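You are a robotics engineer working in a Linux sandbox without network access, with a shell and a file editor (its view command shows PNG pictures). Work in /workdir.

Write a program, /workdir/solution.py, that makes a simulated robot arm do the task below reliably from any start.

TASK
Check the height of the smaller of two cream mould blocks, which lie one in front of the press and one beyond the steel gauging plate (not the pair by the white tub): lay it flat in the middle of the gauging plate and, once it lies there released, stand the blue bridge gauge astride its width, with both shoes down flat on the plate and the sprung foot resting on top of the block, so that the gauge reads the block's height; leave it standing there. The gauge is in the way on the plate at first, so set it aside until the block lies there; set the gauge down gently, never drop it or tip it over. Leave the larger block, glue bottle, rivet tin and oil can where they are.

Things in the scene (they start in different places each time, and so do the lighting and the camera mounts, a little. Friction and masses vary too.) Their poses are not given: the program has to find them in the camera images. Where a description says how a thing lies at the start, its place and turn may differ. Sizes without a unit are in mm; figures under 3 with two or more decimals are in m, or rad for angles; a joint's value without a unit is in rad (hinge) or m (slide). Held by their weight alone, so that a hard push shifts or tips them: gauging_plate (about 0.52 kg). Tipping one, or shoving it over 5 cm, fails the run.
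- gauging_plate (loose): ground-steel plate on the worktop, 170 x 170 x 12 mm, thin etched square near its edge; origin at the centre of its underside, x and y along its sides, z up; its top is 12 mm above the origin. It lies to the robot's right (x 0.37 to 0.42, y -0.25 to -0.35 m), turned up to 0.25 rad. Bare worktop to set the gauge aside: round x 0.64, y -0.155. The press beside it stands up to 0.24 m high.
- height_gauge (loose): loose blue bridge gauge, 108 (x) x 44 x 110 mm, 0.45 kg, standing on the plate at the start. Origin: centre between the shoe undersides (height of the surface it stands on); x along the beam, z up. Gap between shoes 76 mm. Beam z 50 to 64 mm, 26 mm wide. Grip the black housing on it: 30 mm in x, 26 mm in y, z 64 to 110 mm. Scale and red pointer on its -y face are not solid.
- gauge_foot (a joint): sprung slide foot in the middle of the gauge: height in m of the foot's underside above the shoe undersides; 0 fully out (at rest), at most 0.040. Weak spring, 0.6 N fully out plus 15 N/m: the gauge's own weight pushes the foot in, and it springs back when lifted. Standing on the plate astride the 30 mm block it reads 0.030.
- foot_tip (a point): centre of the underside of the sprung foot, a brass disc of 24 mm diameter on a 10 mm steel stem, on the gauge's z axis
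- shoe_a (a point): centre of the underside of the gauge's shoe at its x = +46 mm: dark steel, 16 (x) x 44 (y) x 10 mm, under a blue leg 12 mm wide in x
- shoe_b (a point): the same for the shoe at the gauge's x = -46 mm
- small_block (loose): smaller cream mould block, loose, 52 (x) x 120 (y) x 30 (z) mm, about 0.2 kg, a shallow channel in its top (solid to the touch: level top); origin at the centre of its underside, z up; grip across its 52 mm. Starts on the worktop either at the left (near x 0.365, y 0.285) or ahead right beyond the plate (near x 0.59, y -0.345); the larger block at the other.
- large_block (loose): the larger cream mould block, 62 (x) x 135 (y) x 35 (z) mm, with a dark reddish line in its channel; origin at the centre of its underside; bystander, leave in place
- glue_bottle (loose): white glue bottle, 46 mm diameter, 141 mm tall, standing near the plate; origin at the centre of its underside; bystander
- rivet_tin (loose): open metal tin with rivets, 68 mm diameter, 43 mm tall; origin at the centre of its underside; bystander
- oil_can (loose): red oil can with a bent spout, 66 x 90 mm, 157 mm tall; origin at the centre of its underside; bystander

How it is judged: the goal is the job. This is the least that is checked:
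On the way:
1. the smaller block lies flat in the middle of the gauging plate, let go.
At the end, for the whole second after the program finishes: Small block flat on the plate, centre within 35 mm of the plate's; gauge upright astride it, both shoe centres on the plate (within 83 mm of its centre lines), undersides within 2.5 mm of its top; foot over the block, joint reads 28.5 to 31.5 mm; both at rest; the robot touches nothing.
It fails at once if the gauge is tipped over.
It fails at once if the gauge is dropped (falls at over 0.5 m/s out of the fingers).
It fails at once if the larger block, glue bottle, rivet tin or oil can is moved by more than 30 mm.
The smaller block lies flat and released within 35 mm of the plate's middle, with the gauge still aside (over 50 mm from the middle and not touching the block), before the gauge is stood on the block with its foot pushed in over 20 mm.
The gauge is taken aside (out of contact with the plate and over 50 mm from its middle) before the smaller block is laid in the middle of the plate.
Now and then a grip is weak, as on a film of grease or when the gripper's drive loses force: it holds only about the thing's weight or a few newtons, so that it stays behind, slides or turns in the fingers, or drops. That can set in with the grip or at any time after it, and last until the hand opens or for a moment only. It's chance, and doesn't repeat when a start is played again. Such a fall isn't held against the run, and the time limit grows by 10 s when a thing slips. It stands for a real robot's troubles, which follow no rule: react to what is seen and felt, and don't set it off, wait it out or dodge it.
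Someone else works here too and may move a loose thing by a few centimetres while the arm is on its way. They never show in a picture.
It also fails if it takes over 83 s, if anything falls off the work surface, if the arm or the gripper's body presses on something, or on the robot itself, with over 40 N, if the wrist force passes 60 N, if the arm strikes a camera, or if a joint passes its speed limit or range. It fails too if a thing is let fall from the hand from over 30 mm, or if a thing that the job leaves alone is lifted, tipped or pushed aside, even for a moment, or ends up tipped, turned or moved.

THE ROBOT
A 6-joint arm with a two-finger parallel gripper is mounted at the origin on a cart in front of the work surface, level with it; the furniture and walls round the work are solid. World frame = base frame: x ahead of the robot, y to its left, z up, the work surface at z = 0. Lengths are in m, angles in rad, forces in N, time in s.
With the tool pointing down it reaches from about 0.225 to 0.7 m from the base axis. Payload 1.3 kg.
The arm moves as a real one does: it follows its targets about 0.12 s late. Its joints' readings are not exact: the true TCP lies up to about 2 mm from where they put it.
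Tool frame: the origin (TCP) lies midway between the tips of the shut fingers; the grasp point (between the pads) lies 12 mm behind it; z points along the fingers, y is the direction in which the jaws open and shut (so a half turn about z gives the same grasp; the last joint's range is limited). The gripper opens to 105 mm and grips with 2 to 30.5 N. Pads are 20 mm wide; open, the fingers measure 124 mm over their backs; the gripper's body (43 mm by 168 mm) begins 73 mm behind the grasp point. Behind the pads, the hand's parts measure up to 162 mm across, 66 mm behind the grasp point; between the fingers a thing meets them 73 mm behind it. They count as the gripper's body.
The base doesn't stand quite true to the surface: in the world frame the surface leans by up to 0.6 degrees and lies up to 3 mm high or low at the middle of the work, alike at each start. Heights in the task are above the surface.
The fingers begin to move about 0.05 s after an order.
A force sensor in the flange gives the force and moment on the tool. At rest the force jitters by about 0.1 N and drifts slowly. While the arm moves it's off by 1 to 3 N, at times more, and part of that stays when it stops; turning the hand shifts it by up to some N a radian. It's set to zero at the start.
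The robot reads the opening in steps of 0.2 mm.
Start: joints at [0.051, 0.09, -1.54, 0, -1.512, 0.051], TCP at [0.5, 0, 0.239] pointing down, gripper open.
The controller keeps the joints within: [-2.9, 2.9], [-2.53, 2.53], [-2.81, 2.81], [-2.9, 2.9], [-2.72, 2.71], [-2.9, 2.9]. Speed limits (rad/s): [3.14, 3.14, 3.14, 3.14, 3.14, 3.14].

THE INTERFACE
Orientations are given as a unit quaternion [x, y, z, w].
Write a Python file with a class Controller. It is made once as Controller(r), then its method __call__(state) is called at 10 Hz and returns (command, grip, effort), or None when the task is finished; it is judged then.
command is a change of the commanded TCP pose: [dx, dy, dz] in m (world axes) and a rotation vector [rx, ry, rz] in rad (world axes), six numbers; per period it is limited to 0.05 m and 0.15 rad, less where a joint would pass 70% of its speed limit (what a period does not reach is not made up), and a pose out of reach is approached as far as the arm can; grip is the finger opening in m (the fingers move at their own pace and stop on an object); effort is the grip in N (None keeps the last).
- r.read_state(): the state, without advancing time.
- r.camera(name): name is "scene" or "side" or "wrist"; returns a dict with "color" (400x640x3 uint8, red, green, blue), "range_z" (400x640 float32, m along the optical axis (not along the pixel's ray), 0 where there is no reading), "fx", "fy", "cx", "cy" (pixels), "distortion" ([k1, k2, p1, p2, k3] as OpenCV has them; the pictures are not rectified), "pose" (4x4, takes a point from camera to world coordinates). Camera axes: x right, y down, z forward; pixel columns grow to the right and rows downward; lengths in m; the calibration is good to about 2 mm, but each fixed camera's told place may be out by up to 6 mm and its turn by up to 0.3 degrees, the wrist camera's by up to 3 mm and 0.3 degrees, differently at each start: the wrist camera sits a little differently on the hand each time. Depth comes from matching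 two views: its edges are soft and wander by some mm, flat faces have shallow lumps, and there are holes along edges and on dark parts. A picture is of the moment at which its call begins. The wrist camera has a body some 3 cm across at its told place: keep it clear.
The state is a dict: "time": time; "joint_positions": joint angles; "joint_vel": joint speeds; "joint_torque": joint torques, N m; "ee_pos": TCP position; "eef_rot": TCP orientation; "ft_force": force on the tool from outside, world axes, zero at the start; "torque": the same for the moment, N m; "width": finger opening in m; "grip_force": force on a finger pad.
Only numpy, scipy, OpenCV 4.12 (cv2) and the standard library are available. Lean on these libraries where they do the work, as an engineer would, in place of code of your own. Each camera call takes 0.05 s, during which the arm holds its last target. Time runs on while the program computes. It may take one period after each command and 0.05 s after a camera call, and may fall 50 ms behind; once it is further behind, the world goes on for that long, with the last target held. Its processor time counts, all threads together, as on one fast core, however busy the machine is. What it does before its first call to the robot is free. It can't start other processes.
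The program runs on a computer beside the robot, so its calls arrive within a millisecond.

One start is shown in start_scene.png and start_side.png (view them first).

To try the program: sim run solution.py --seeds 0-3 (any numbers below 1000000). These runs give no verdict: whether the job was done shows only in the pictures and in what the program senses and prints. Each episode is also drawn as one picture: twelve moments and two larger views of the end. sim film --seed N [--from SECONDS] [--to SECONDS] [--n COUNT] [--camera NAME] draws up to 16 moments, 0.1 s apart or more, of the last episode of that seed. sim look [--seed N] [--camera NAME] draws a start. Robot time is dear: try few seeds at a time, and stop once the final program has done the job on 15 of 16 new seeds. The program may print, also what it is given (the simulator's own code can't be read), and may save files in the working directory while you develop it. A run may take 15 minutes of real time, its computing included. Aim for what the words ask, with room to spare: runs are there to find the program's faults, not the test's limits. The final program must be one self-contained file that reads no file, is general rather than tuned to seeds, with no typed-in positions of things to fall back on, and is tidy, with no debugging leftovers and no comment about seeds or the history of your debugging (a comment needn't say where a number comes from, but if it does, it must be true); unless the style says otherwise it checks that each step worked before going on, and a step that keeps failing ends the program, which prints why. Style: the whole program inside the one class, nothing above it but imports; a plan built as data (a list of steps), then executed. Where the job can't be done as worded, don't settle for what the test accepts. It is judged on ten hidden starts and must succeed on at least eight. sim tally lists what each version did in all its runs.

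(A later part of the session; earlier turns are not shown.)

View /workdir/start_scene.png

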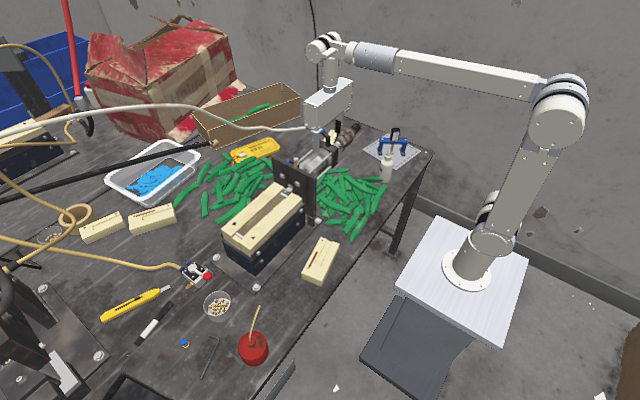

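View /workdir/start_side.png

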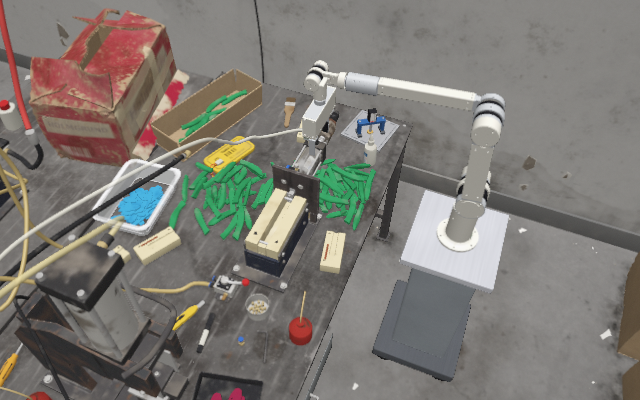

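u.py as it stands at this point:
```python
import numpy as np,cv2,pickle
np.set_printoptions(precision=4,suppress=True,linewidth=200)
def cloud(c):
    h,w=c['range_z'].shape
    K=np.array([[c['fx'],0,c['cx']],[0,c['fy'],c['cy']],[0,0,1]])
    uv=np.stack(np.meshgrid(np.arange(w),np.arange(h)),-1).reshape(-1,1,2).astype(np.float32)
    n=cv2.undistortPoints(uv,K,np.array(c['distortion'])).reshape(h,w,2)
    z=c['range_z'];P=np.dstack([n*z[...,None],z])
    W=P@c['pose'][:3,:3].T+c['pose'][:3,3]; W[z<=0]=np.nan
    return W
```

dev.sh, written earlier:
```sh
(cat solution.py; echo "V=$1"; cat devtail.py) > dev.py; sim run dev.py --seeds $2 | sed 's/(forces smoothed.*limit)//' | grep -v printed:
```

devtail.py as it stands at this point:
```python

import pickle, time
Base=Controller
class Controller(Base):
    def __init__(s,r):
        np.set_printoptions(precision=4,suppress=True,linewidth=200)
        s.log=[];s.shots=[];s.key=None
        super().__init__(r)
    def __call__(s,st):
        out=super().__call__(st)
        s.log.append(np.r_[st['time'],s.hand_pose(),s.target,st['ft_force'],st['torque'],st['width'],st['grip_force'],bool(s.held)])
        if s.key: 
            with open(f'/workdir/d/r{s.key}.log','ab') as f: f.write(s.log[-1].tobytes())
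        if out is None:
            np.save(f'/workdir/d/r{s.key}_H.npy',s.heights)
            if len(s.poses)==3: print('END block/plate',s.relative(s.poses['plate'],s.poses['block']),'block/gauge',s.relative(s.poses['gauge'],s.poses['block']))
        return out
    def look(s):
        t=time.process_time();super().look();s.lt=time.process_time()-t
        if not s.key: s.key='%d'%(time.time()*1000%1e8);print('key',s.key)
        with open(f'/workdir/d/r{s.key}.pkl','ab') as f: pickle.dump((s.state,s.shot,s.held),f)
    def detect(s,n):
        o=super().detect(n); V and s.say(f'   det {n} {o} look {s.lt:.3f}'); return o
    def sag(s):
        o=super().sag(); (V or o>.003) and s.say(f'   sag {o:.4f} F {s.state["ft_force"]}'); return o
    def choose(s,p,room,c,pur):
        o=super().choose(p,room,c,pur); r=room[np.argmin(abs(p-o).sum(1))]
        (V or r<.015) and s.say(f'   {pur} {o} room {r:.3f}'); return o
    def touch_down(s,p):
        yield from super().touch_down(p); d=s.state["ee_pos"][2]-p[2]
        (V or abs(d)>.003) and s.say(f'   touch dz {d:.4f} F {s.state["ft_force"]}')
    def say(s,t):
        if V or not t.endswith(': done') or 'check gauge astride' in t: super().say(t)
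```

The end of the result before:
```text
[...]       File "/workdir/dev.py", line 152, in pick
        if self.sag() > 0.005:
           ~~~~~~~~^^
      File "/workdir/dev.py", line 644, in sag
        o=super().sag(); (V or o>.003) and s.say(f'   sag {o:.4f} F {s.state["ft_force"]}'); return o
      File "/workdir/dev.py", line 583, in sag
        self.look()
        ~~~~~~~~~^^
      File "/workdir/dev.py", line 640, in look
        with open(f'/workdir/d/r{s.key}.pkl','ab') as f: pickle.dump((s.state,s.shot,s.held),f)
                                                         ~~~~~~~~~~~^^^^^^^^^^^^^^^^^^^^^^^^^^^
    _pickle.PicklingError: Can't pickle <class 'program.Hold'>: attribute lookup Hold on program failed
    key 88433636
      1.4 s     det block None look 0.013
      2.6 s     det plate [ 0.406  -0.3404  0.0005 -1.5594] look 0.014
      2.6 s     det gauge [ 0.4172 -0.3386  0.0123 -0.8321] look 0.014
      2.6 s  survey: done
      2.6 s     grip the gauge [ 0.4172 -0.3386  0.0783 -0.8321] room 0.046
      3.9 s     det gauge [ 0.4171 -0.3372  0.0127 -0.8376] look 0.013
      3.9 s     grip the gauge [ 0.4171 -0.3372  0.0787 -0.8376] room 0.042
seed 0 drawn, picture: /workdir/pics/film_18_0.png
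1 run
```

```bash
cd /workdir; sed -i 's/s.shot,s.held)/s.shot,s.held and tuple(s.held))/' devtail.py; sh dev.sh 1 0-3
```

```text
seed 0: ran (37.15 s)
  peaks : {'wrist_N': 7.78, 'joint_speed': 0.4}
    key 88446316
      1.4 s     det block None look 0.014
      2.6 s     det plate [ 0.406  -0.3404  0.0005 -1.5594] look 0.014
      2.6 s     det gauge [ 0.4172 -0.3386  0.0123 -0.8321] look 0.014
      2.6 s  survey: done
      2.6 s     grip the gauge [ 0.4172 -0.3386  0.0783 -0.8321] room 0.046
      3.9 s     det gauge [ 0.4171 -0.3372  0.0127 -0.8376] look 0.011
      3.9 s     grip the gauge [ 0.4171 -0.3372  0.0787 -0.8376] room 0.042
      6.3 s     sag 0.0014 F [ 4.482  -3.6032 -5.3829]
      6.3 s  lift gauge off plate: done
      6.3 s     set the gauge aside [ 0.67   -0.17    0.0671 -1.    ] room 0.023
      8.4 s     sag 0.0013 F [ 5.0972 -4.5721 -4.7578]
     10.3 s     touch dz 0.0014 F [ 3.814  -4.4681  1.9834]
     11.8 s  set gauge aside: done
     11.8 s     det gauge [ 0.6715 -0.1701  0.0012 -1.0034] look 0.010
     11.8 s  check gauge aside: done
     11.8 s     det block None look 0.014
     14.4 s     det block [ 0.3451  0.2711 -0.002   1.316 ] look 0.010
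     14.4 s     grip the block [0.3451 0.2711 0.005  1.316 ] room 0.039
     16.1 s     det block [ 0.3466  0.268  -0.0015  1.3215] look 0.010
     16.1 s     grip the block [0.3466 0.268  0.0055 1.3215] room 0.036
     18.0 s     sag 0.0012 F [-8.0865 -3.6726 -2.4892]
     18.0 s  pick block: done
     18.0 s     lay the block on the plate [ 0.406  -0.3404  0.0195  1.5822] room 0.051
     21.6 s     det plate [ 0.409  -0.3429  0.0005  0.0113] look 0.009
     21.6 s     sag 0.0013 F [-9.0814 -5.1225 -2.6631]
     23.4 s     touch dz 0.0014 F [-9.484  -4.9412  1.7251]
     24.6 s  lay block on plate: done
     24.6 s     det block [ 0.4078 -0.3419  0.0125 -1.55  ] look 0.016
     24.6 s     det plate [ 0.4085 -0.3442  0.0006 -1.5585] look 0.016
     24.6 s  check block: done
     24.6 s     grip the gauge [ 0.6715 -0.1701  0.0672  2.1382] room 0.040
     26.2 s     det gauge [ 0.674  -0.1728  0.0009 -1.0063] look 0.016
     26.2 s     grip the gauge [ 0.674  -0.1728  0.0669  2.1352] room 0.039
     28.6 s     sag 0.0012 F [-7.476  -9.7421 -4.9739]
     28.6 s  fetch gauge: done
     28.6 s     stand the gauge [ 0.4078 -0.3419  0.0786  0.0208] room 0.013
     31.2 s  stand gauge astride: the hand met something
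     31.2 s     stand the gauge [ 0.4078 -0.3419  0.0786  0.0208] room 0.013
     31.9 s     det plate [ 0.4053 -0.3411  0.0008  0.0201] look 0.009
     31.9 s     det block [ 0.4055 -0.3388  0.0125 -1.5549] look 0.009
     31.9 s     stand the gauge [ 0.4055 -0.3388  0.0788  0.0159] room 0.016
     31.9 s     sag 0.0012 F [-0.0214  0.1698 -5.5689]
     33.7 s     touch dz 0.0012 F [-1.4162  1.3564  2.7007]
     35.2 s  stand gauge astride: done
     35.8 s     det gauge [ 0.4087 -0.3385  0.0126  0.0316] look 0.013
     35.8 s     det plate [ 0.4056 -0.3404  0.0007 -1.5502] look 0.013
     35.8 s     det block [ 0.4049 -0.339   0.0124 -1.5666] look 0.013
     35.8 s  check gauge astride: done
    END block/plate [-0.0015 -0.0007  0.0117 -0.0164] block/gauge [-0.0038 -0.0003 -0.0003 -1.5982]
seed 1: ran (40.6 s)
  peaks : {'wrist_N': 6.19, 'joint_speed': 0.38}
    key 88447203
      1.4 s     det block None look 0.012
      2.6 s     det plate [ 0.4017 -0.3393  0.0017  1.5132] look 0.013
      2.6 s     det gauge [ 0.3882 -0.3327  0.0134 -1.5136] look 0.013
      2.6 s  survey: done
      2.6 s     grip the gauge [ 0.3882 -0.3327  0.0794 -1.5136] room 0.067
      4.5 s     det gauge [ 0.3915 -0.3341  0.0131 -1.5164] look 0.011
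      4.5 s     grip the gauge [ 0.3915 -0.3341  0.0791 -1.5164] room 0.066
      6.9 s     sag 0.0013 F [-6.5161  0.9863 -5.0879]
      6.9 s  lift gauge off plate: done
      6.9 s     set the gauge aside [ 0.67   -0.155   0.0681 -1.75  ] room 0.025
      9.2 s     sag 0.0076 F [-7.091   1.5878 -4.465 ]
     11.0 s     touch dz 0.0069 F [-8.1676  2.3655  2.4741]
     12.5 s  set gauge aside: done
     12.5 s     det gauge [ 0.6752 -0.1547  0.0016  1.3952] look 0.014
     12.5 s  check gauge aside: done
     12.5 s     det block None look 0.013
     15.1 s     det block [ 0.3681  0.2266 -0.0009 -1.5001] look 0.011
     15.1 s     grip the block [ 0.3681  0.2266  0.0061 -1.5001] room 0.015
     16.9 s     det block [ 0.371   0.2261 -0.001  -1.4982] look 0.015
     16.9 s     grip the block [ 0.371   0.2261  0.006  -1.4982] room 0.012
     18.9 s     sag 0.0076 F [-6.4128  0.4093 -1.6135]
     20.6 s     touch dz 0.0011 F [-7.6601 -0.2697  4.9305]
     21.8 s  pick block: the block slipped as it was lifted
     21.8 s     grip the block [ 0.371   0.2261  0.006  -1.4982] room 0.012
     22.4 s     det block [ 0.3746  0.2272 -0.001  -1.4946] look 0.015
     22.4 s     grip the block [ 0.3746  0.2272  0.006  -1.4946] room 0.009
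     24.5 s     sag 0.0076 F [-6.0263  0.8836 -2.2507]
     26.2 s     touch dz 0.0013 F [-7.2434  0.1315  3.9036]
     27.4 s  pick block: the block slipped as it was lifted
     27.4 s     grip the block [ 0.3746  0.2272  0.006  -1.4946] room 0.009
     28.1 s     det block [ 0.3787  0.2275 -0.001  -1.4898] look 0.016
     28.1 s     grip the block [ 0.3787  0.2275  0.006  -1.4898] room 0.006
     30.1 s     sag 0.0079 F [-6.8766  0.8629 -1.8008]
     31.9 s     touch dz 0.0012 F [-8.1919  0.2609  5.4105]
     33.0 s  pick block: the block slipped as it was lifted
     33.0 s     grip the block [ 0.3787  0.2275  0.006  -1.4898] room 0.006
     33.6 s     det block [ 0.3825  0.2284 -0.0009 -1.4868] look 0.015
     33.6 s     grip the block [ 0.3791  0.2682  0.0061 -1.4868] room 0.006
     34.5 s     det block [ 0.3826  0.2283 -0.001  -1.4852] look 0.014
     34.5 s     grip the block [ 0.3792  0.2681  0.006  -1.4852] room 0.006
     36.5 s     sag 0.0090 F [-6.7011  0.4301 -1.5391]
     38.2 s     touch dz 0.0012 F [-6.9223  0.2222  4.507 ]
     39.3 s  pick block: the block slipped as it was lifted
     39.3 s  giving up: 'pick block' failed 4 times
    END block/plate [ 0.5656  0.0517 -0.0027 -2.9985] block/gauge [ 0.326   0.355  -0.0026 -2.8804]
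seed 2: ran (33.3 s)
  peaks : {'wrist_N': 5.68, 'joint_speed': 0.52}; upsets: ['small_block was moved 19 mm at 6.9 s']
    key 88447119
      1.4 s     det block [ 0.6427 -0.2676 -0.0009  1.1469] look 0.014
      2.6 s     det plate [ 0.3911 -0.3505 -0.0014  1.5268] look 0.014
      2.6 s     det gauge [ 0.4081 -0.3629  0.011   0.6454] look 0.014
      2.6 s  survey: done
      2.6 s     grip the gauge [ 0.4081 -0.3629  0.077   0.6454] room 0.126
      3.6 s     det gauge [ 0.4087 -0.3639  0.0111  0.6601] look 0.014
      3.6 s     grip the gauge [ 0.4087 -0.3639  0.0771  0.6601] room 0.126
      6.1 s     sag 0.0009 F [ 0.1669  1.2521 -5.0129]
      6.1 s  lift gauge off plate: done
      6.1 s     set the gauge aside [ 0.685  -0.125   0.0645  0.5   ] room 0.023
      8.6 s     sag 0.0012 F [ 0.6319  0.5301 -4.9548]
     10.3 s     touch dz 0.0021 F [-0.8169  0.751   0.9148]
     11.8 s  set gauge aside: done
     11.8 s     det gauge [ 0.6868 -0.1259 -0.0006  0.4966] look 0.011
     11.8 s  check gauge aside: done
     11.8 s     grip the block [ 0.6365 -0.2813  0.0061  1.1469] room 0.013
     13.1 s     det block [ 0.6606 -0.2792 -0.0001  1.1391] look 0.009
     13.1 s     grip the block [ 0.6648 -0.2701  0.0069  1.1391] room 0.016
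     13.9 s     det block [ 0.6606 -0.278  -0.0002  1.1376] look 0.009
     13.9 s     grip the block [ 0.6648 -0.269   0.0068  1.1376] room 0.016
     15.8 s     sag 0.0010 F [-0.5043  2.2027 -1.3247]
     15.8 s  pick block: done
     15.8 s     lay the block on the plate [ 0.3916 -0.3405  0.0176  1.5268] room 0.076
     17.8 s     det plate [ 0.3931 -0.3515 -0.0011 -0.0407] look 0.005
     17.8 s     sag 0.0014 F [-0.7602  1.8359 -1.3733]
     19.7 s     touch dz 0.0016 F [-1.7739  2.6999  3.1496]
     20.8 s  lay block on plate: done
     20.8 s     det block [ 0.3931 -0.3523  0.011   1.5216] look 0.011
     20.8 s     det plate [ 0.3934 -0.3522 -0.0009  1.5172] look 0.011
     20.8 s  check block: done
     20.8 s     grip the gauge [ 0.6868 -0.1259  0.0654  0.4966] room 0.039
     22.8 s     det gauge [ 0.687  -0.1256 -0.0007  0.4923] look 0.012
     22.8 s     grip the gauge [ 0.687  -0.1256  0.0653  0.4923] room 0.038
     25.2 s     sag 0.0007 F [ 0.564   1.0143 -5.4028]
     25.2 s  fetch gauge: done
     25.2 s     stand the gauge [ 0.3931 -0.3523  0.0771 -0.0492] room 0.096
     27.6 s     det plate [ 0.39   -0.3491 -0.001   1.5258] look 0.010
     27.6 s     det block [ 0.3909 -0.3497  0.0107  1.5316] look 0.010
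     27.6 s     stand the gauge [ 0.3909 -0.3497  0.077  -0.0392] room 0.098
     27.6 s     sag 0.0009 F [-0.2461 -0.5366 -4.8188]
     29.9 s     touch dz 0.0009 F [-1.3821  1.1486  3.4409]
     31.4 s  stand gauge astride: done
     31.9 s     det gauge [ 0.3921 -0.3516  0.011  -0.0387] look 0.013
     31.9 s     det plate [ 0.3903 -0.3496 -0.0011 -0.0491] look 0.013
     31.9 s     det block [ 0.391  -0.3497  0.0105  1.5293] look 0.013
     31.9 s  check gauge astride: done
    END block/plate [ 0.0007 -0.      0.0116  1.5784] block/gauge [-0.0011  0.0019 -0.0005  1.5681]
seed 3: ran (44.4 s)
  peaks : {'wrist_N': 6.02, 'joint_speed': 0.38}; upsets: ['small_block was moved 25 mm at 1.2 s']
    key 88447041
      1.4 s     det block [ 0.5848 -0.319   0.0008  1.1859] look 0.015
      2.6 s     det plate [ 0.3927 -0.3702  0.0006  0.1134] look 0.016
      2.6 s     det gauge [ 0.3669 -0.3679  0.0124 -1.3865] look 0.016
      2.6 s  survey: done
      2.6 s     grip the gauge [ 0.3669 -0.3679  0.0784 -1.3865] room 0.105
      4.3 s     det gauge [ 0.3675 -0.3689  0.0129 -1.3768] look 0.013
      4.3 s     grip the gauge [ 0.3675 -0.3689  0.0789 -1.3768] room 0.105
      6.8 s     sag 0.0013 F [ 0.1243 -2.2352 -5.5792]
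      6.8 s  lift gauge off plate: done
      6.8 s     set the gauge aside [ 0.67   -0.17    0.0669 -1.5   ] room 0.023
      9.2 s     sag 0.0014 F [-0.3341 -2.174  -5.0889]
     11.1 s     touch dz 0.0018 F [-1.3633 -1.747   1.8822]
     12.6 s  set gauge aside: done
     12.6 s     det gauge [ 0.6729 -0.1703  0.0014 -1.5036] look 0.010
     12.6 s  check gauge aside: done
     12.6 s     grip the block [ 0.581  -0.3282  0.0078 -1.9557] room 0.008
     13.9 s     det block [ 0.5859 -0.3187  0.0015  1.1685] look 0.010
     13.9 s     grip the block [ 0.578  -0.3371  0.0085 -1.9731] room 0.015
     14.5 s     det block [ 0.5853 -0.3198  0.0015  1.1618] look 0.012
     14.5 s     grip the block [ 0.5753 -0.3427  0.0085 -1.9798] room 0.021
     16.6 s     sag 0.0216 F [-0.6831 -2.4097 -1.683 ]
     17.6 s     touch dz 0.0095 F [ 0.1545 -2.3717  0.925 ]
     18.7 s  pick block: the block slipped as it was lifted
     18.7 s     grip the block [ 0.5753 -0.3427  0.0085 -1.9798] room 0.021
     19.2 s     det block [ 0.5869 -0.3229  0.0015  1.1602] look 0.013
     19.2 s     grip the block [ 0.5769 -0.3458  0.0085 -1.9814] room 0.022
     21.2 s     sag 0.0085 F [-0.5066 -2.4832 -2.6533]
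     23.0 s     touch dz 0.0014 F [-0.8649 -2.1494  0.9744]
     24.1 s  pick block: the block slipped as it was lifted
     24.1 s     grip the block [ 0.5769 -0.3458  0.0085 -1.9814] room 0.022
     24.6 s     det block None look 0.013
     26.4 s     det block [ 0.5891 -0.3192  0.0011  1.1751] look 0.011
     26.4 s     grip the block [ 0.5872 -0.3238  0.0081 -1.9665] room 0.004
     28.3 s     det block [ 0.5893 -0.3201  0.0015  1.1746] look 0.013
     28.3 s     grip the block [ 0.5796 -0.3432  0.0085 -1.967 ] room 0.017
     29.2 s     det block [ 0.5879 -0.3233  0.0015  1.17  ] look 0.012
     29.2 s     grip the block [ 0.5782 -0.3463  0.0085 -1.9716] room 0.022
     31.3 s     sag 0.0082 F [-0.2064 -2.2754 -2.6075]
     33.0 s     touch dz 0.0012 F [-0.7919 -2.1605  0.8454]
     34.1 s  pick block: the block slipped as it was lifted
     34.1 s     grip the block [ 0.5782 -0.3463  0.0085 -1.9716] room 0.022
     34.6 s     det block None look 0.014
     36.4 s     det block [ 0.5899 -0.3197  0.0011  1.162 ] look 0.012
     36.4 s     grip the block [ 0.5839 -0.3334  0.0191 -1.9796] room 0.016
     38.1 s     det block [ 0.5908 -0.3199  0.0015  1.1727] look 0.015
     38.1 s     grip the block [ 0.5811 -0.3429  0.0085 -1.9689] room 0.017
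     38.7 s     det block [ 0.5892 -0.3237  0.0015  1.1757] look 0.014
     38.7 s     grip the block [ 0.5795 -0.3467  0.0085 -1.9659] room 0.020
     40.8 s     sag 0.0087 F [-0.826  -2.329  -1.9476]
     42.0 s     touch dz 0.0060 F [-1.248  -2.5314  0.7556]
     43.1 s  pick block: the block slipped as it was lifted
     43.1 s  giving up: 'pick block' failed 4 times
    END block/plate [0.2005 0.024  0.001  1.0623] block/gauge [ 0.1474 -0.0939  0.0001  2.6794]
seed 0 drawn, picture: /workdir/pics/film_22_0.png
seed 1 drawn, picture: /workdir/pics/film_22_1.png
seed 2 drawn, picture: /workdir/pics/film_22_2.png
seed 3 drawn, picture: /workdir/pics/film_22_3.png
4 run
```

```bash
cd /workdir; cat > lg.py <<'E'
from u import *
import sys
np.set_printoptions(precision=4,threshold=99999)
L=np.fromfile(f'd/r{sys.argv[1]}.log').reshape(-1,18)
for l in L[(L[:,0]>=float(sys.argv[2]))&(L[:,0]<=float(sys.argv[3]))]: print('%.2f  p %.3f %.3f %.4f %.2f  tz %.4f F %.1f %.1f %.1f  T %.3f %.3f %.3f w %.4f gf %.1f'%(*l[:5],l[7],*l[9:17]))
E
cat > sh.py <<'E'
from u import *
import sys
def shots(k):
    f=open(f'd/r{k}.pkl','rb');o=[]
    try:
        while 1:o.append(pickle.load(f))
    except EOFError: return o
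if __name__=='__main__':
  T=[]
  for a in sys.argv[1:]:
    k,t=a.split(':');st,c,h=min(shots(k),key=lambda s:abs(s[0]['time']-float(t)));W=cloud(c)
    z=cv2.applyColorMap(np.clip((np.nan_to_num(W[...,2])+.01)/.13*255,0,255).astype(np.uint8),cv2.COLORMAP_TURBO);z[c['range_z']<=0]=0
    T.append(np.hstack([c['color'][...,::-1],z]))
  cv2.imwrite('d/v1.png',np.vstack(T))
E
python3 lg.py 88447203 5 12; echo; python3 lg.py 88447041 15.2 18.5; python3 sh.py 88447041:16.6 88447041:24.6 88447203:22.4 88446316:31.9
```

View /workdir/d/v1.png

View /workdir/pics/film_22_0.png

```text
5.00  p 0.392 -0.335 0.1269 -1.52  tz 0.1090 F -7.3 0.2 0.9  T 0.000 0.038 -0.115 w 0.0759 gf 0.0
5.10  p 0.392 -0.335 0.1186 -1.52  tz 0.1010 F -6.5 1.6 0.0  T 0.003 0.033 -0.111 w 0.0759 gf 0.0
5.20  p 0.392 -0.335 0.1107 -1.52  tz 0.0930 F -6.9 1.1 0.4  T -0.006 0.030 -0.112 w 0.0759 gf 0.0
5.30  p 0.392 -0.335 0.1027 -1.52  tz 0.0857 F -6.9 0.3 0.5  T 0.009 0.031 -0.112 w 0.0759 gf 0.0
5.40  p 0.392 -0.334 0.0948 -1.52  tz 0.0810 F -6.9 0.3 -0.3  T -0.001 0.036 -0.111 w 0.0759 gf 0.0
5.50  p 0.392 -0.334 0.0877 -1.52  tz 0.0791 F -6.7 0.4 0.1  T 0.001 0.033 -0.118 w 0.0759 gf 0.0
5.60  p 0.392 -0.334 0.0828 -1.52  tz 0.0791 F -6.9 1.4 -0.3  T 0.006 0.036 -0.120 w 0.0759 gf 0.0
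5.70  p 0.392 -0.334 0.0806 -1.52  tz 0.0791 F -6.9 0.8 -0.2  T 0.007 0.032 -0.121 w 0.0759 gf 0.0
5.80  p 0.392 -0.334 0.0804 -1.52  tz 0.0791 F -6.7 0.9 0.4  T 0.002 0.039 -0.115 w 0.0759 gf 0.0
5.90  p 0.392 -0.334 0.0804 -1.52  tz 0.0791 F -6.8 0.9 0.3  T 0.004 0.044 -0.115 w 0.0711 gf 0.0
6.00  p 0.392 -0.334 0.0804 -1.52  tz 0.0791 F -7.2 0.6 0.4  T 0.011 0.033 -0.114 w 0.0512 gf 0.0
6.10  p 0.392 -0.334 0.0804 -1.52  tz 0.0791 F -11.6 1.4 3.1  T 0.094 0.727 -0.109 w 0.0288 gf 1.4
6.20  p 0.392 -0.334 0.0803 -1.52  tz 0.0791 F -6.8 1.0 -0.2  T 0.011 -0.066 -0.119 w 0.0258 gf 30.0
6.30  p 0.392 -0.334 0.0803 -1.52  tz 0.0817 F -6.8 0.8 -0.3  T 0.007 -0.062 -0.119 w 0.0258 gf 30.0
6.40  p 0.392 -0.334 0.0803 -1.52  tz 0.0867 F -6.6 0.6 -0.4  T -0.018 -0.111 -0.124 w 0.0258 gf 30.0
6.50  p 0.391 -0.333 0.0804 -1.52  tz 0.0917 F -5.6 -0.0 -0.7  T -0.225 -0.244 -0.110 w 0.0258 gf 30.0
6.60  p 0.389 -0.332 0.0812 -1.52  tz 0.0941 F -6.7 1.3 -5.8  T 0.042 0.075 -0.117 w 0.0258 gf 30.0
6.70  p 0.389 -0.332 0.0856 -1.52  tz 0.0941 F -7.9 -0.5 -4.6  T 0.019 0.037 -0.111 w 0.0258 gf 30.0
6.80  p 0.391 -0.333 0.0912 -1.52  tz 0.0941 F -6.8 1.3 -5.7  T -0.014 -0.006 -0.107 w 0.0258 gf 30.0
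6.90  p 0.392 -0.333 0.0936 -1.52  tz 0.0984 F -6.5 1.0 -5.1  T 0.014 0.019 -0.109 w 0.0258 gf 30.0
7.05  p 0.392 -0.334 0.0951 -1.52  tz 0.1040 F -6.5 1.2 -6.4  T 0.062 0.098 -0.109 w 0.0258 gf 30.0
7.15  p 0.397 -0.336 0.1016 -1.52  tz 0.1110 F -8.1 2.9 -4.3  T 0.036 0.146 -0.108 w 0.0258 gf 30.0
7.25  p 0.408 -0.339 0.1087 -1.53  tz 0.1151 F -7.9 0.9 -5.5  T 0.038 0.154 -0.110 w 0.0258 gf 30.0
7.35  p 0.427 -0.344 0.1156 -1.54  tz 0.1193 F -9.3 0.1 -4.1  T 0.013 0.108 -0.117 w 0.0258 gf 30.0
7.45  p 0.449 -0.348 0.1210 -1.55  tz 0.1225 F -6.3 1.0 -3.0  T -0.016 0.052 -0.125 w 0.0258 gf 30.0
7.55  p 0.473 -0.351 0.1250 -1.56  tz 0.1243 F -7.8 -0.4 -4.7  T -0.025 0.053 -0.116 w 0.0258 gf 30.0
7.65  p 0.496 -0.352 0.1282 -1.57  tz 0.1249 F -7.7 -0.5 -4.4  T -0.025 0.042 -0.117 w 0.0258 gf 30.0
7.75  p 0.520 -0.350 0.1302 -1.59  tz 0.1251 F -7.8 -1.1 -3.0  T -0.035 0.036 -0.115 w 0.0258 gf 30.0
7.85  p 0.543 -0.346 0.1309 -1.60  tz 0.1252 F -8.4 2.0 -5.0  T -0.041 0.023 -0.112 w 0.0258 gf 30.0
7.95  p 0.565 -0.338 0.1310 -1.62  tz 0.1252 F -5.4 1.3 -3.7  T -0.063 0.004 -0.114 w 0.0258 gf 30.0
8.05  p 0.586 -0.327 0.1309 -1.64  tz 0.1252 F -8.2 2.4 -6.1  T -0.052 0.003 -0.129 w 0.0258 gf 30.0
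8.15  p 0.605 -0.312 0.1308 -1.65  tz 0.1252 F -6.1 -0.4 -4.7  T -0.025 -0.013 -0.133 w 0.0258 gf 30.0
8.25  p 0.621 -0.294 0.1306 -1.67  tz 0.1252 F -8.3 1.4 -5.0  T -0.026 -0.011 -0.122 w 0.0258 gf 30.0
8.35  p 0.634 -0.275 0.1305 -1.68  tz 0.1252 F -7.9 1.5 -4.9  T -0.019 -0.004 -0.124 w 0.0258 gf 30.0
8.45  p 0.645 -0.253 0.1304 -1.70  tz 0.1248 F -5.7 1.5 -5.3  T -0.021 -0.004 -0.126 w 0.0258 gf 30.0
8.55  p 0.654 -0.231 0.1303 -1.71  tz 0.1213 F -7.9 2.5 -5.0  T 0.003 0.064 -0.120 w 0.0258 gf 30.0
8.65  p 0.662 -0.209 0.1302 -1.72  tz 0.1106 F -8.0 2.1 -4.2  T 0.040 0.051 -0.121 w 0.0258 gf 30.0
8.75  p 0.668 -0.187 0.1258 -1.73  tz 0.1002 F -6.2 1.9 -4.0  T 0.045 0.002 -0.123 w 0.0258 gf 30.0
8.85  p 0.671 -0.170 0.1163 -1.74  tz 0.0931 F -6.6 1.7 -4.5  T 0.138 0.027 -0.115 w 0.0258 gf 30.0
8.95  p 0.672 -0.160 0.1068 -1.75  tz 0.0931 F -7.7 2.7 -5.8  T 0.124 0.032 -0.119 w 0.0258 gf 30.0
9.05  p 0.672 -0.156 0.0998 -1.75  tz 0.0931 F -6.4 2.1 -5.7  T 0.063 0.034 -0.110 w 0.0258 gf 30.0
9.15  p 0.671 -0.155 0.0969 -1.75  tz 0.0904 F -7.1 1.6 -4.5  T -0.013 0.042 -0.124 w 0.0258 gf 30.0
9.30  p 0.671 -0.156 0.0959 -1.75  tz 0.0866 F -6.9 2.2 -4.1  T 0.009 0.029 -0.126 w 0.0258 gf 30.0
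9.40  p 0.671 -0.155 0.0931 -1.75  tz 0.0828 F -7.5 2.0 -5.0  T 0.001 0.045 -0.128 w 0.0258 gf 30.0
9.50  p 0.671 -0.155 0.0887 -1.75  tz 0.0816 F -7.2 1.9 -5.0  T 0.008 0.029 -0.119 w 0.0258 gf 30.0
9.60  p 0.670 -0.155 0.0846 -1.75  tz 0.0816 F -7.4 2.4 -4.5  T -0.003 0.026 -0.114 w 0.0258 gf 30.0
9.70  p 0.670 -0.155 0.0827 -1.75  tz 0.0816 F -7.0 1.9 -4.5  T -0.003 0.034 -0.119 w 0.0258 gf 30.0
9.80  p 0.671 -0.155 0.0827 -1.75  tz 0.0806 F -7.3 1.8 -4.1  T -0.008 0.013 -0.122 w 0.0258 gf 30.0
9.90  p 0.671 -0.155 0.0827 -1.75  tz 0.0796 F -7.4 1.8 -4.5  T 0.004 0.043 -0.134 w 0.0258 gf 30.0
10.00  p 0.671 -0.155 0.0825 -1.75  tz 0.0786 F -7.3 2.0 -4.6  T 0.020 0.043 -0.128 w 0.0258 gf 30.0
10.10  p 0.671 -0.155 0.0813 -1.75  tz 0.0776 F -6.9 1.9 -4.7  T -0.014 0.029 -0.125 w 0.0258 gf 30.0
10.20  p 0.671 -0.155 0.0800 -1.75  tz 0.0766 F -6.8 1.8 -4.1  T 0.001 0.028 -0.109 w 0.0258 gf 30.0
10.30  p 0.671 -0.155 0.0790 -1.75  tz 0.0756 F -6.7 1.5 -4.6  T 0.003 0.031 -0.110 w 0.0258 gf 30.0
10.40  p 0.671 -0.155 0.0780 -1.75  tz 0.0746 F -6.9 1.9 -4.7  T 0.003 0.032 -0.114 w 0.0258 gf 30.0
10.50  p 0.671 -0.155 0.0770 -1.75  tz 0.0736 F -6.9 1.9 -4.5  T -0.003 0.039 -0.129 w 0.0258 gf 30.0
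10.60  p 0.671 -0.155 0.0760 -1.75  tz 0.0726 F -6.6 1.9 -4.7  T 0.006 0.022 -0.106 w 0.0258 gf 30.0
10.70  p 0.671 -0.155 0.0753 -1.75  tz 0.0716 F -7.4 2.0 -2.8  T -0.018 0.093 -0.140 w 0.0258 gf 30.0
10.80  p 0.671 -0.155 0.0752 -1.75  tz 0.0706 F -7.7 2.2 -2.2  T -0.055 0.120 -0.129 w 0.0258 gf 30.0
10.90  p 0.672 -0.155 0.0751 -1.75  tz 0.0696 F -7.6 2.7 0.5  T -0.096 0.197 -0.167 w 0.0258 gf 30.0
11.00  p 0.672 -0.155 0.0750 -1.75  tz 0.0696 F -8.2 2.4 2.5  T -0.135 0.307 -0.180 w 0.0258 gf 30.0
11.10  p 0.672 -0.155 0.0739 -1.75  tz 0.0696 F -7.3 1.8 0.5  T 0.015 0.033 -0.117 w 0.0309 gf 0.0
11.20  p 0.671 -0.155 0.0715 -1.75  tz 0.0696 F -7.2 1.8 0.4  T 0.015 0.043 -0.123 w 0.0505 gf 0.0
11.30  p 0.671 -0.155 0.0709 -1.75  tz 0.0696 F -7.3 1.7 -0.0  T 0.012 0.043 -0.109 w 0.0707 gf 0.0
11.40  p 0.671 -0.155 0.0709 -1.75  tz 0.0696 F -7.1 1.6 0.3  T 0.002 0.035 -0.116 w 0.0754 gf 0.0
11.50  p 0.671 -0.155 0.0709 -1.75  tz 0.0696 F -7.2 1.6 0.1  T 0.004 0.029 -0.120 w 0.0759 gf 0.0
11.60  p 0.671 -0.155 0.0709 -1.75  tz 0.0749 F -7.2 1.7 0.2  T 0.019 0.033 -0.119 w 0.0759 gf 0.0
11.70  p 0.671 -0.155 0.0709 -1.75  tz 0.0856 F -7.0 1.4 -0.1  T -0.006 0.009 -0.114 w 0.0759 gf 0.0
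11.80  p 0.668 -0.154 0.0712 -1.75  tz 0.1016 F -7.2 2.0 -0.5  T 0.008 0.044 -0.116 w 0.0759 gf 0.0
11.90  p 0.667 -0.154 0.0791 -1.75  tz 0.1176 F -7.6 2.5 0.6  T 0.015 0.040 -0.133 w 0.0759 gf 0.0
12.00  p 0.669 -0.155 0.0969 -1.75  tz 0.1284 F -5.7 0.5 -1.0  T 0.008 0.030 -0.118 w 0.0759 gf 0.0

15.25  p 0.576 -0.343 0.0220 -1.98  tz 0.0096 F -1.2 -2.5 -0.4  T -0.027 0.007 0.008 w 0.0759 gf 0.0
15.35  p 0.576 -0.343 0.0153 -1.98  tz 0.0085 F -0.4 -2.1 -0.8  T -0.030 -0.002 0.019 w 0.0759 gf 0.0
15.45  p 0.576 -0.343 0.0113 -1.98  tz 0.0085 F -0.9 -2.6 -0.3  T -0.020 0.003 0.003 w 0.0759 gf 0.0
15.55  p 0.576 -0.343 0.0100 -1.98  tz 0.0085 F -0.1 -2.5 -0.8  T -0.032 0.000 0.011 w 0.0759 gf 0.0
15.65  p 0.576 -0.343 0.0099 -1.98  tz 0.0085 F -0.0 -2.4 -0.3  T -0.028 0.012 0.003 w 0.0759 gf 0.0
15.75  p 0.576 -0.343 0.0099 -1.98  tz 0.0085 F -0.2 -2.6 -0.3  T -0.031 0.011 0.007 w 0.0711 gf 0.0
15.85  p 0.576 -0.343 0.0099 -1.98  tz 0.0085 F 0.4 -2.3 0.9  T -0.071 -0.442 0.036 w 0.0520 gf 28.9
15.95  p 0.576 -0.343 0.0099 -1.98  tz 0.0112 F -0.6 -2.1 0.0  T 0.057 0.074 -0.003 w 0.0518 gf 29.9
16.05  p 0.576 -0.343 0.0099 -1.98  tz 0.0162 F -0.1 -3.0 -0.7  T -0.109 -0.063 0.011 w 0.0520 gf 19.8
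16.15  p 0.575 -0.343 0.0100 -1.98  tz 0.0212 F 0.1 -2.8 -0.1  T -0.122 -0.163 -0.012 w 0.0520 gf 13.4
16.25  p 0.573 -0.341 0.0111 -1.98  tz 0.0235 F -0.0 -2.7 -0.9  T -0.076 -0.068 0.003 w 0.0520 gf 13.3
16.35  p 0.573 -0.341 0.0157 -1.98  tz 0.0235 F -0.7 -2.6 -2.0  T -0.029 0.029 0.033 w 0.0520 gf 13.3
16.45  p 0.574 -0.342 0.0207 -1.98  tz 0.0235 F -0.9 -2.2 -1.3  T -0.011 0.029 0.013 w 0.0518 gf 13.3
16.55  p 0.575 -0.342 0.0230 -1.98  tz 0.0225 F -0.7 -2.4 -1.7  T -0.010 0.036 0.013 w 0.0518 gf 13.3
16.70  p 0.575 -0.343 0.0238 -1.98  tz 0.0215 F -1.0 -2.3 -1.4  T -0.011 0.044 0.010 w 0.0518 gf 13.3
16.80  p 0.575 -0.343 0.0238 -1.98  tz 0.0205 F -0.8 -2.2 -2.1  T -0.010 0.054 0.036 w 0.0518 gf 13.3
16.90  p 0.576 -0.343 0.0239 -1.98  tz 0.0195 F -1.2 -1.9 -1.1  T 0.027 0.088 0.016 w 0.0518 gf 13.3
17.00  p 0.576 -0.343 0.0239 -1.98  tz 0.0185 F -1.2 -1.9 -0.3  T 0.042 0.136 0.026 w 0.0518 gf 13.3
17.10  p 0.577 -0.343 0.0239 -1.98  tz 0.0175 F -1.0 -1.9 -0.4  T 0.029 0.117 0.019 w 0.0518 gf 13.3
17.20  p 0.577 -0.344 0.0239 -1.98  tz 0.0165 F -0.8 -1.6 -0.3  T 0.026 0.111 0.037 w 0.0518 gf 13.3
17.30  p 0.578 -0.344 0.0231 -1.98  tz 0.0155 F -1.0 -2.2 0.6  T 0.027 0.142 0.022 w 0.0518 gf 13.3
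17.40  p 0.578 -0.344 0.0213 -1.98  tz 0.0145 F -1.4 -2.2 0.4  T 0.017 0.106 0.020 w 0.0518 gf 13.3
17.50  p 0.578 -0.344 0.0197 -1.98  tz 0.0135 F -1.2 -2.3 0.6  T -0.000 0.105 0.034 w 0.0518 gf 13.3
17.60  p 0.578 -0.344 0.0180 -1.98  tz 0.0135 F 0.2 -2.4 0.9  T -0.080 -0.094 0.004 w 0.0518 gf 13.3
17.70  p 0.577 -0.343 0.0161 -1.98  tz 0.0135 F 0.4 -2.0 0.1  T -0.023 0.016 0.010 w 0.0568 gf 0.0
17.80  p 0.576 -0.343 0.0145 -1.98  tz 0.0135 F -0.3 -2.3 -0.0  T -0.040 0.007 0.008 w 0.0726 gf 0.0
17.90  p 0.576 -0.343 0.0144 -1.98  tz 0.0135 F -0.3 -2.6 -0.2  T -0.029 -0.001 0.007 w 0.0755 gf 0.0
18.00  p 0.576 -0.343 0.0144 -1.98  tz 0.0189 F -0.1 -2.4 -0.2  T -0.025 0.004 0.013 w 0.0759 gf 0.0
18.10  p 0.576 -0.343 0.0144 -1.98  tz 0.0295 F -0.3 -2.5 -0.3  T -0.033 -0.006 0.002 w 0.0759 gf 0.0
18.20  p 0.574 -0.342 0.0150 -1.98  tz 0.0429 F 0.1 -3.2 -1.0  T -0.032 -0.008 0.027 w 0.0759 gf 0.0
18.30  p 0.573 -0.341 0.0232 -1.98  tz 0.0509 F 0.1 -0.9 -0.6  T -0.029 -0.005 0.012 w 0.0759 gf 0.0
18.40  p 0.574 -0.342 0.0385 -1.98  tz 0.0535 F -1.3 -2.4 -0.4  T -0.034 0.001 0.016 w 0.0759 gf 0.0
18.50  p 0.576 -0.343 0.0499 -1.98  tz 0.0535 F 0.6 -2.4 0.5  T -0.049 -0.007 0.018 w 0.0759 gf 0.0
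```

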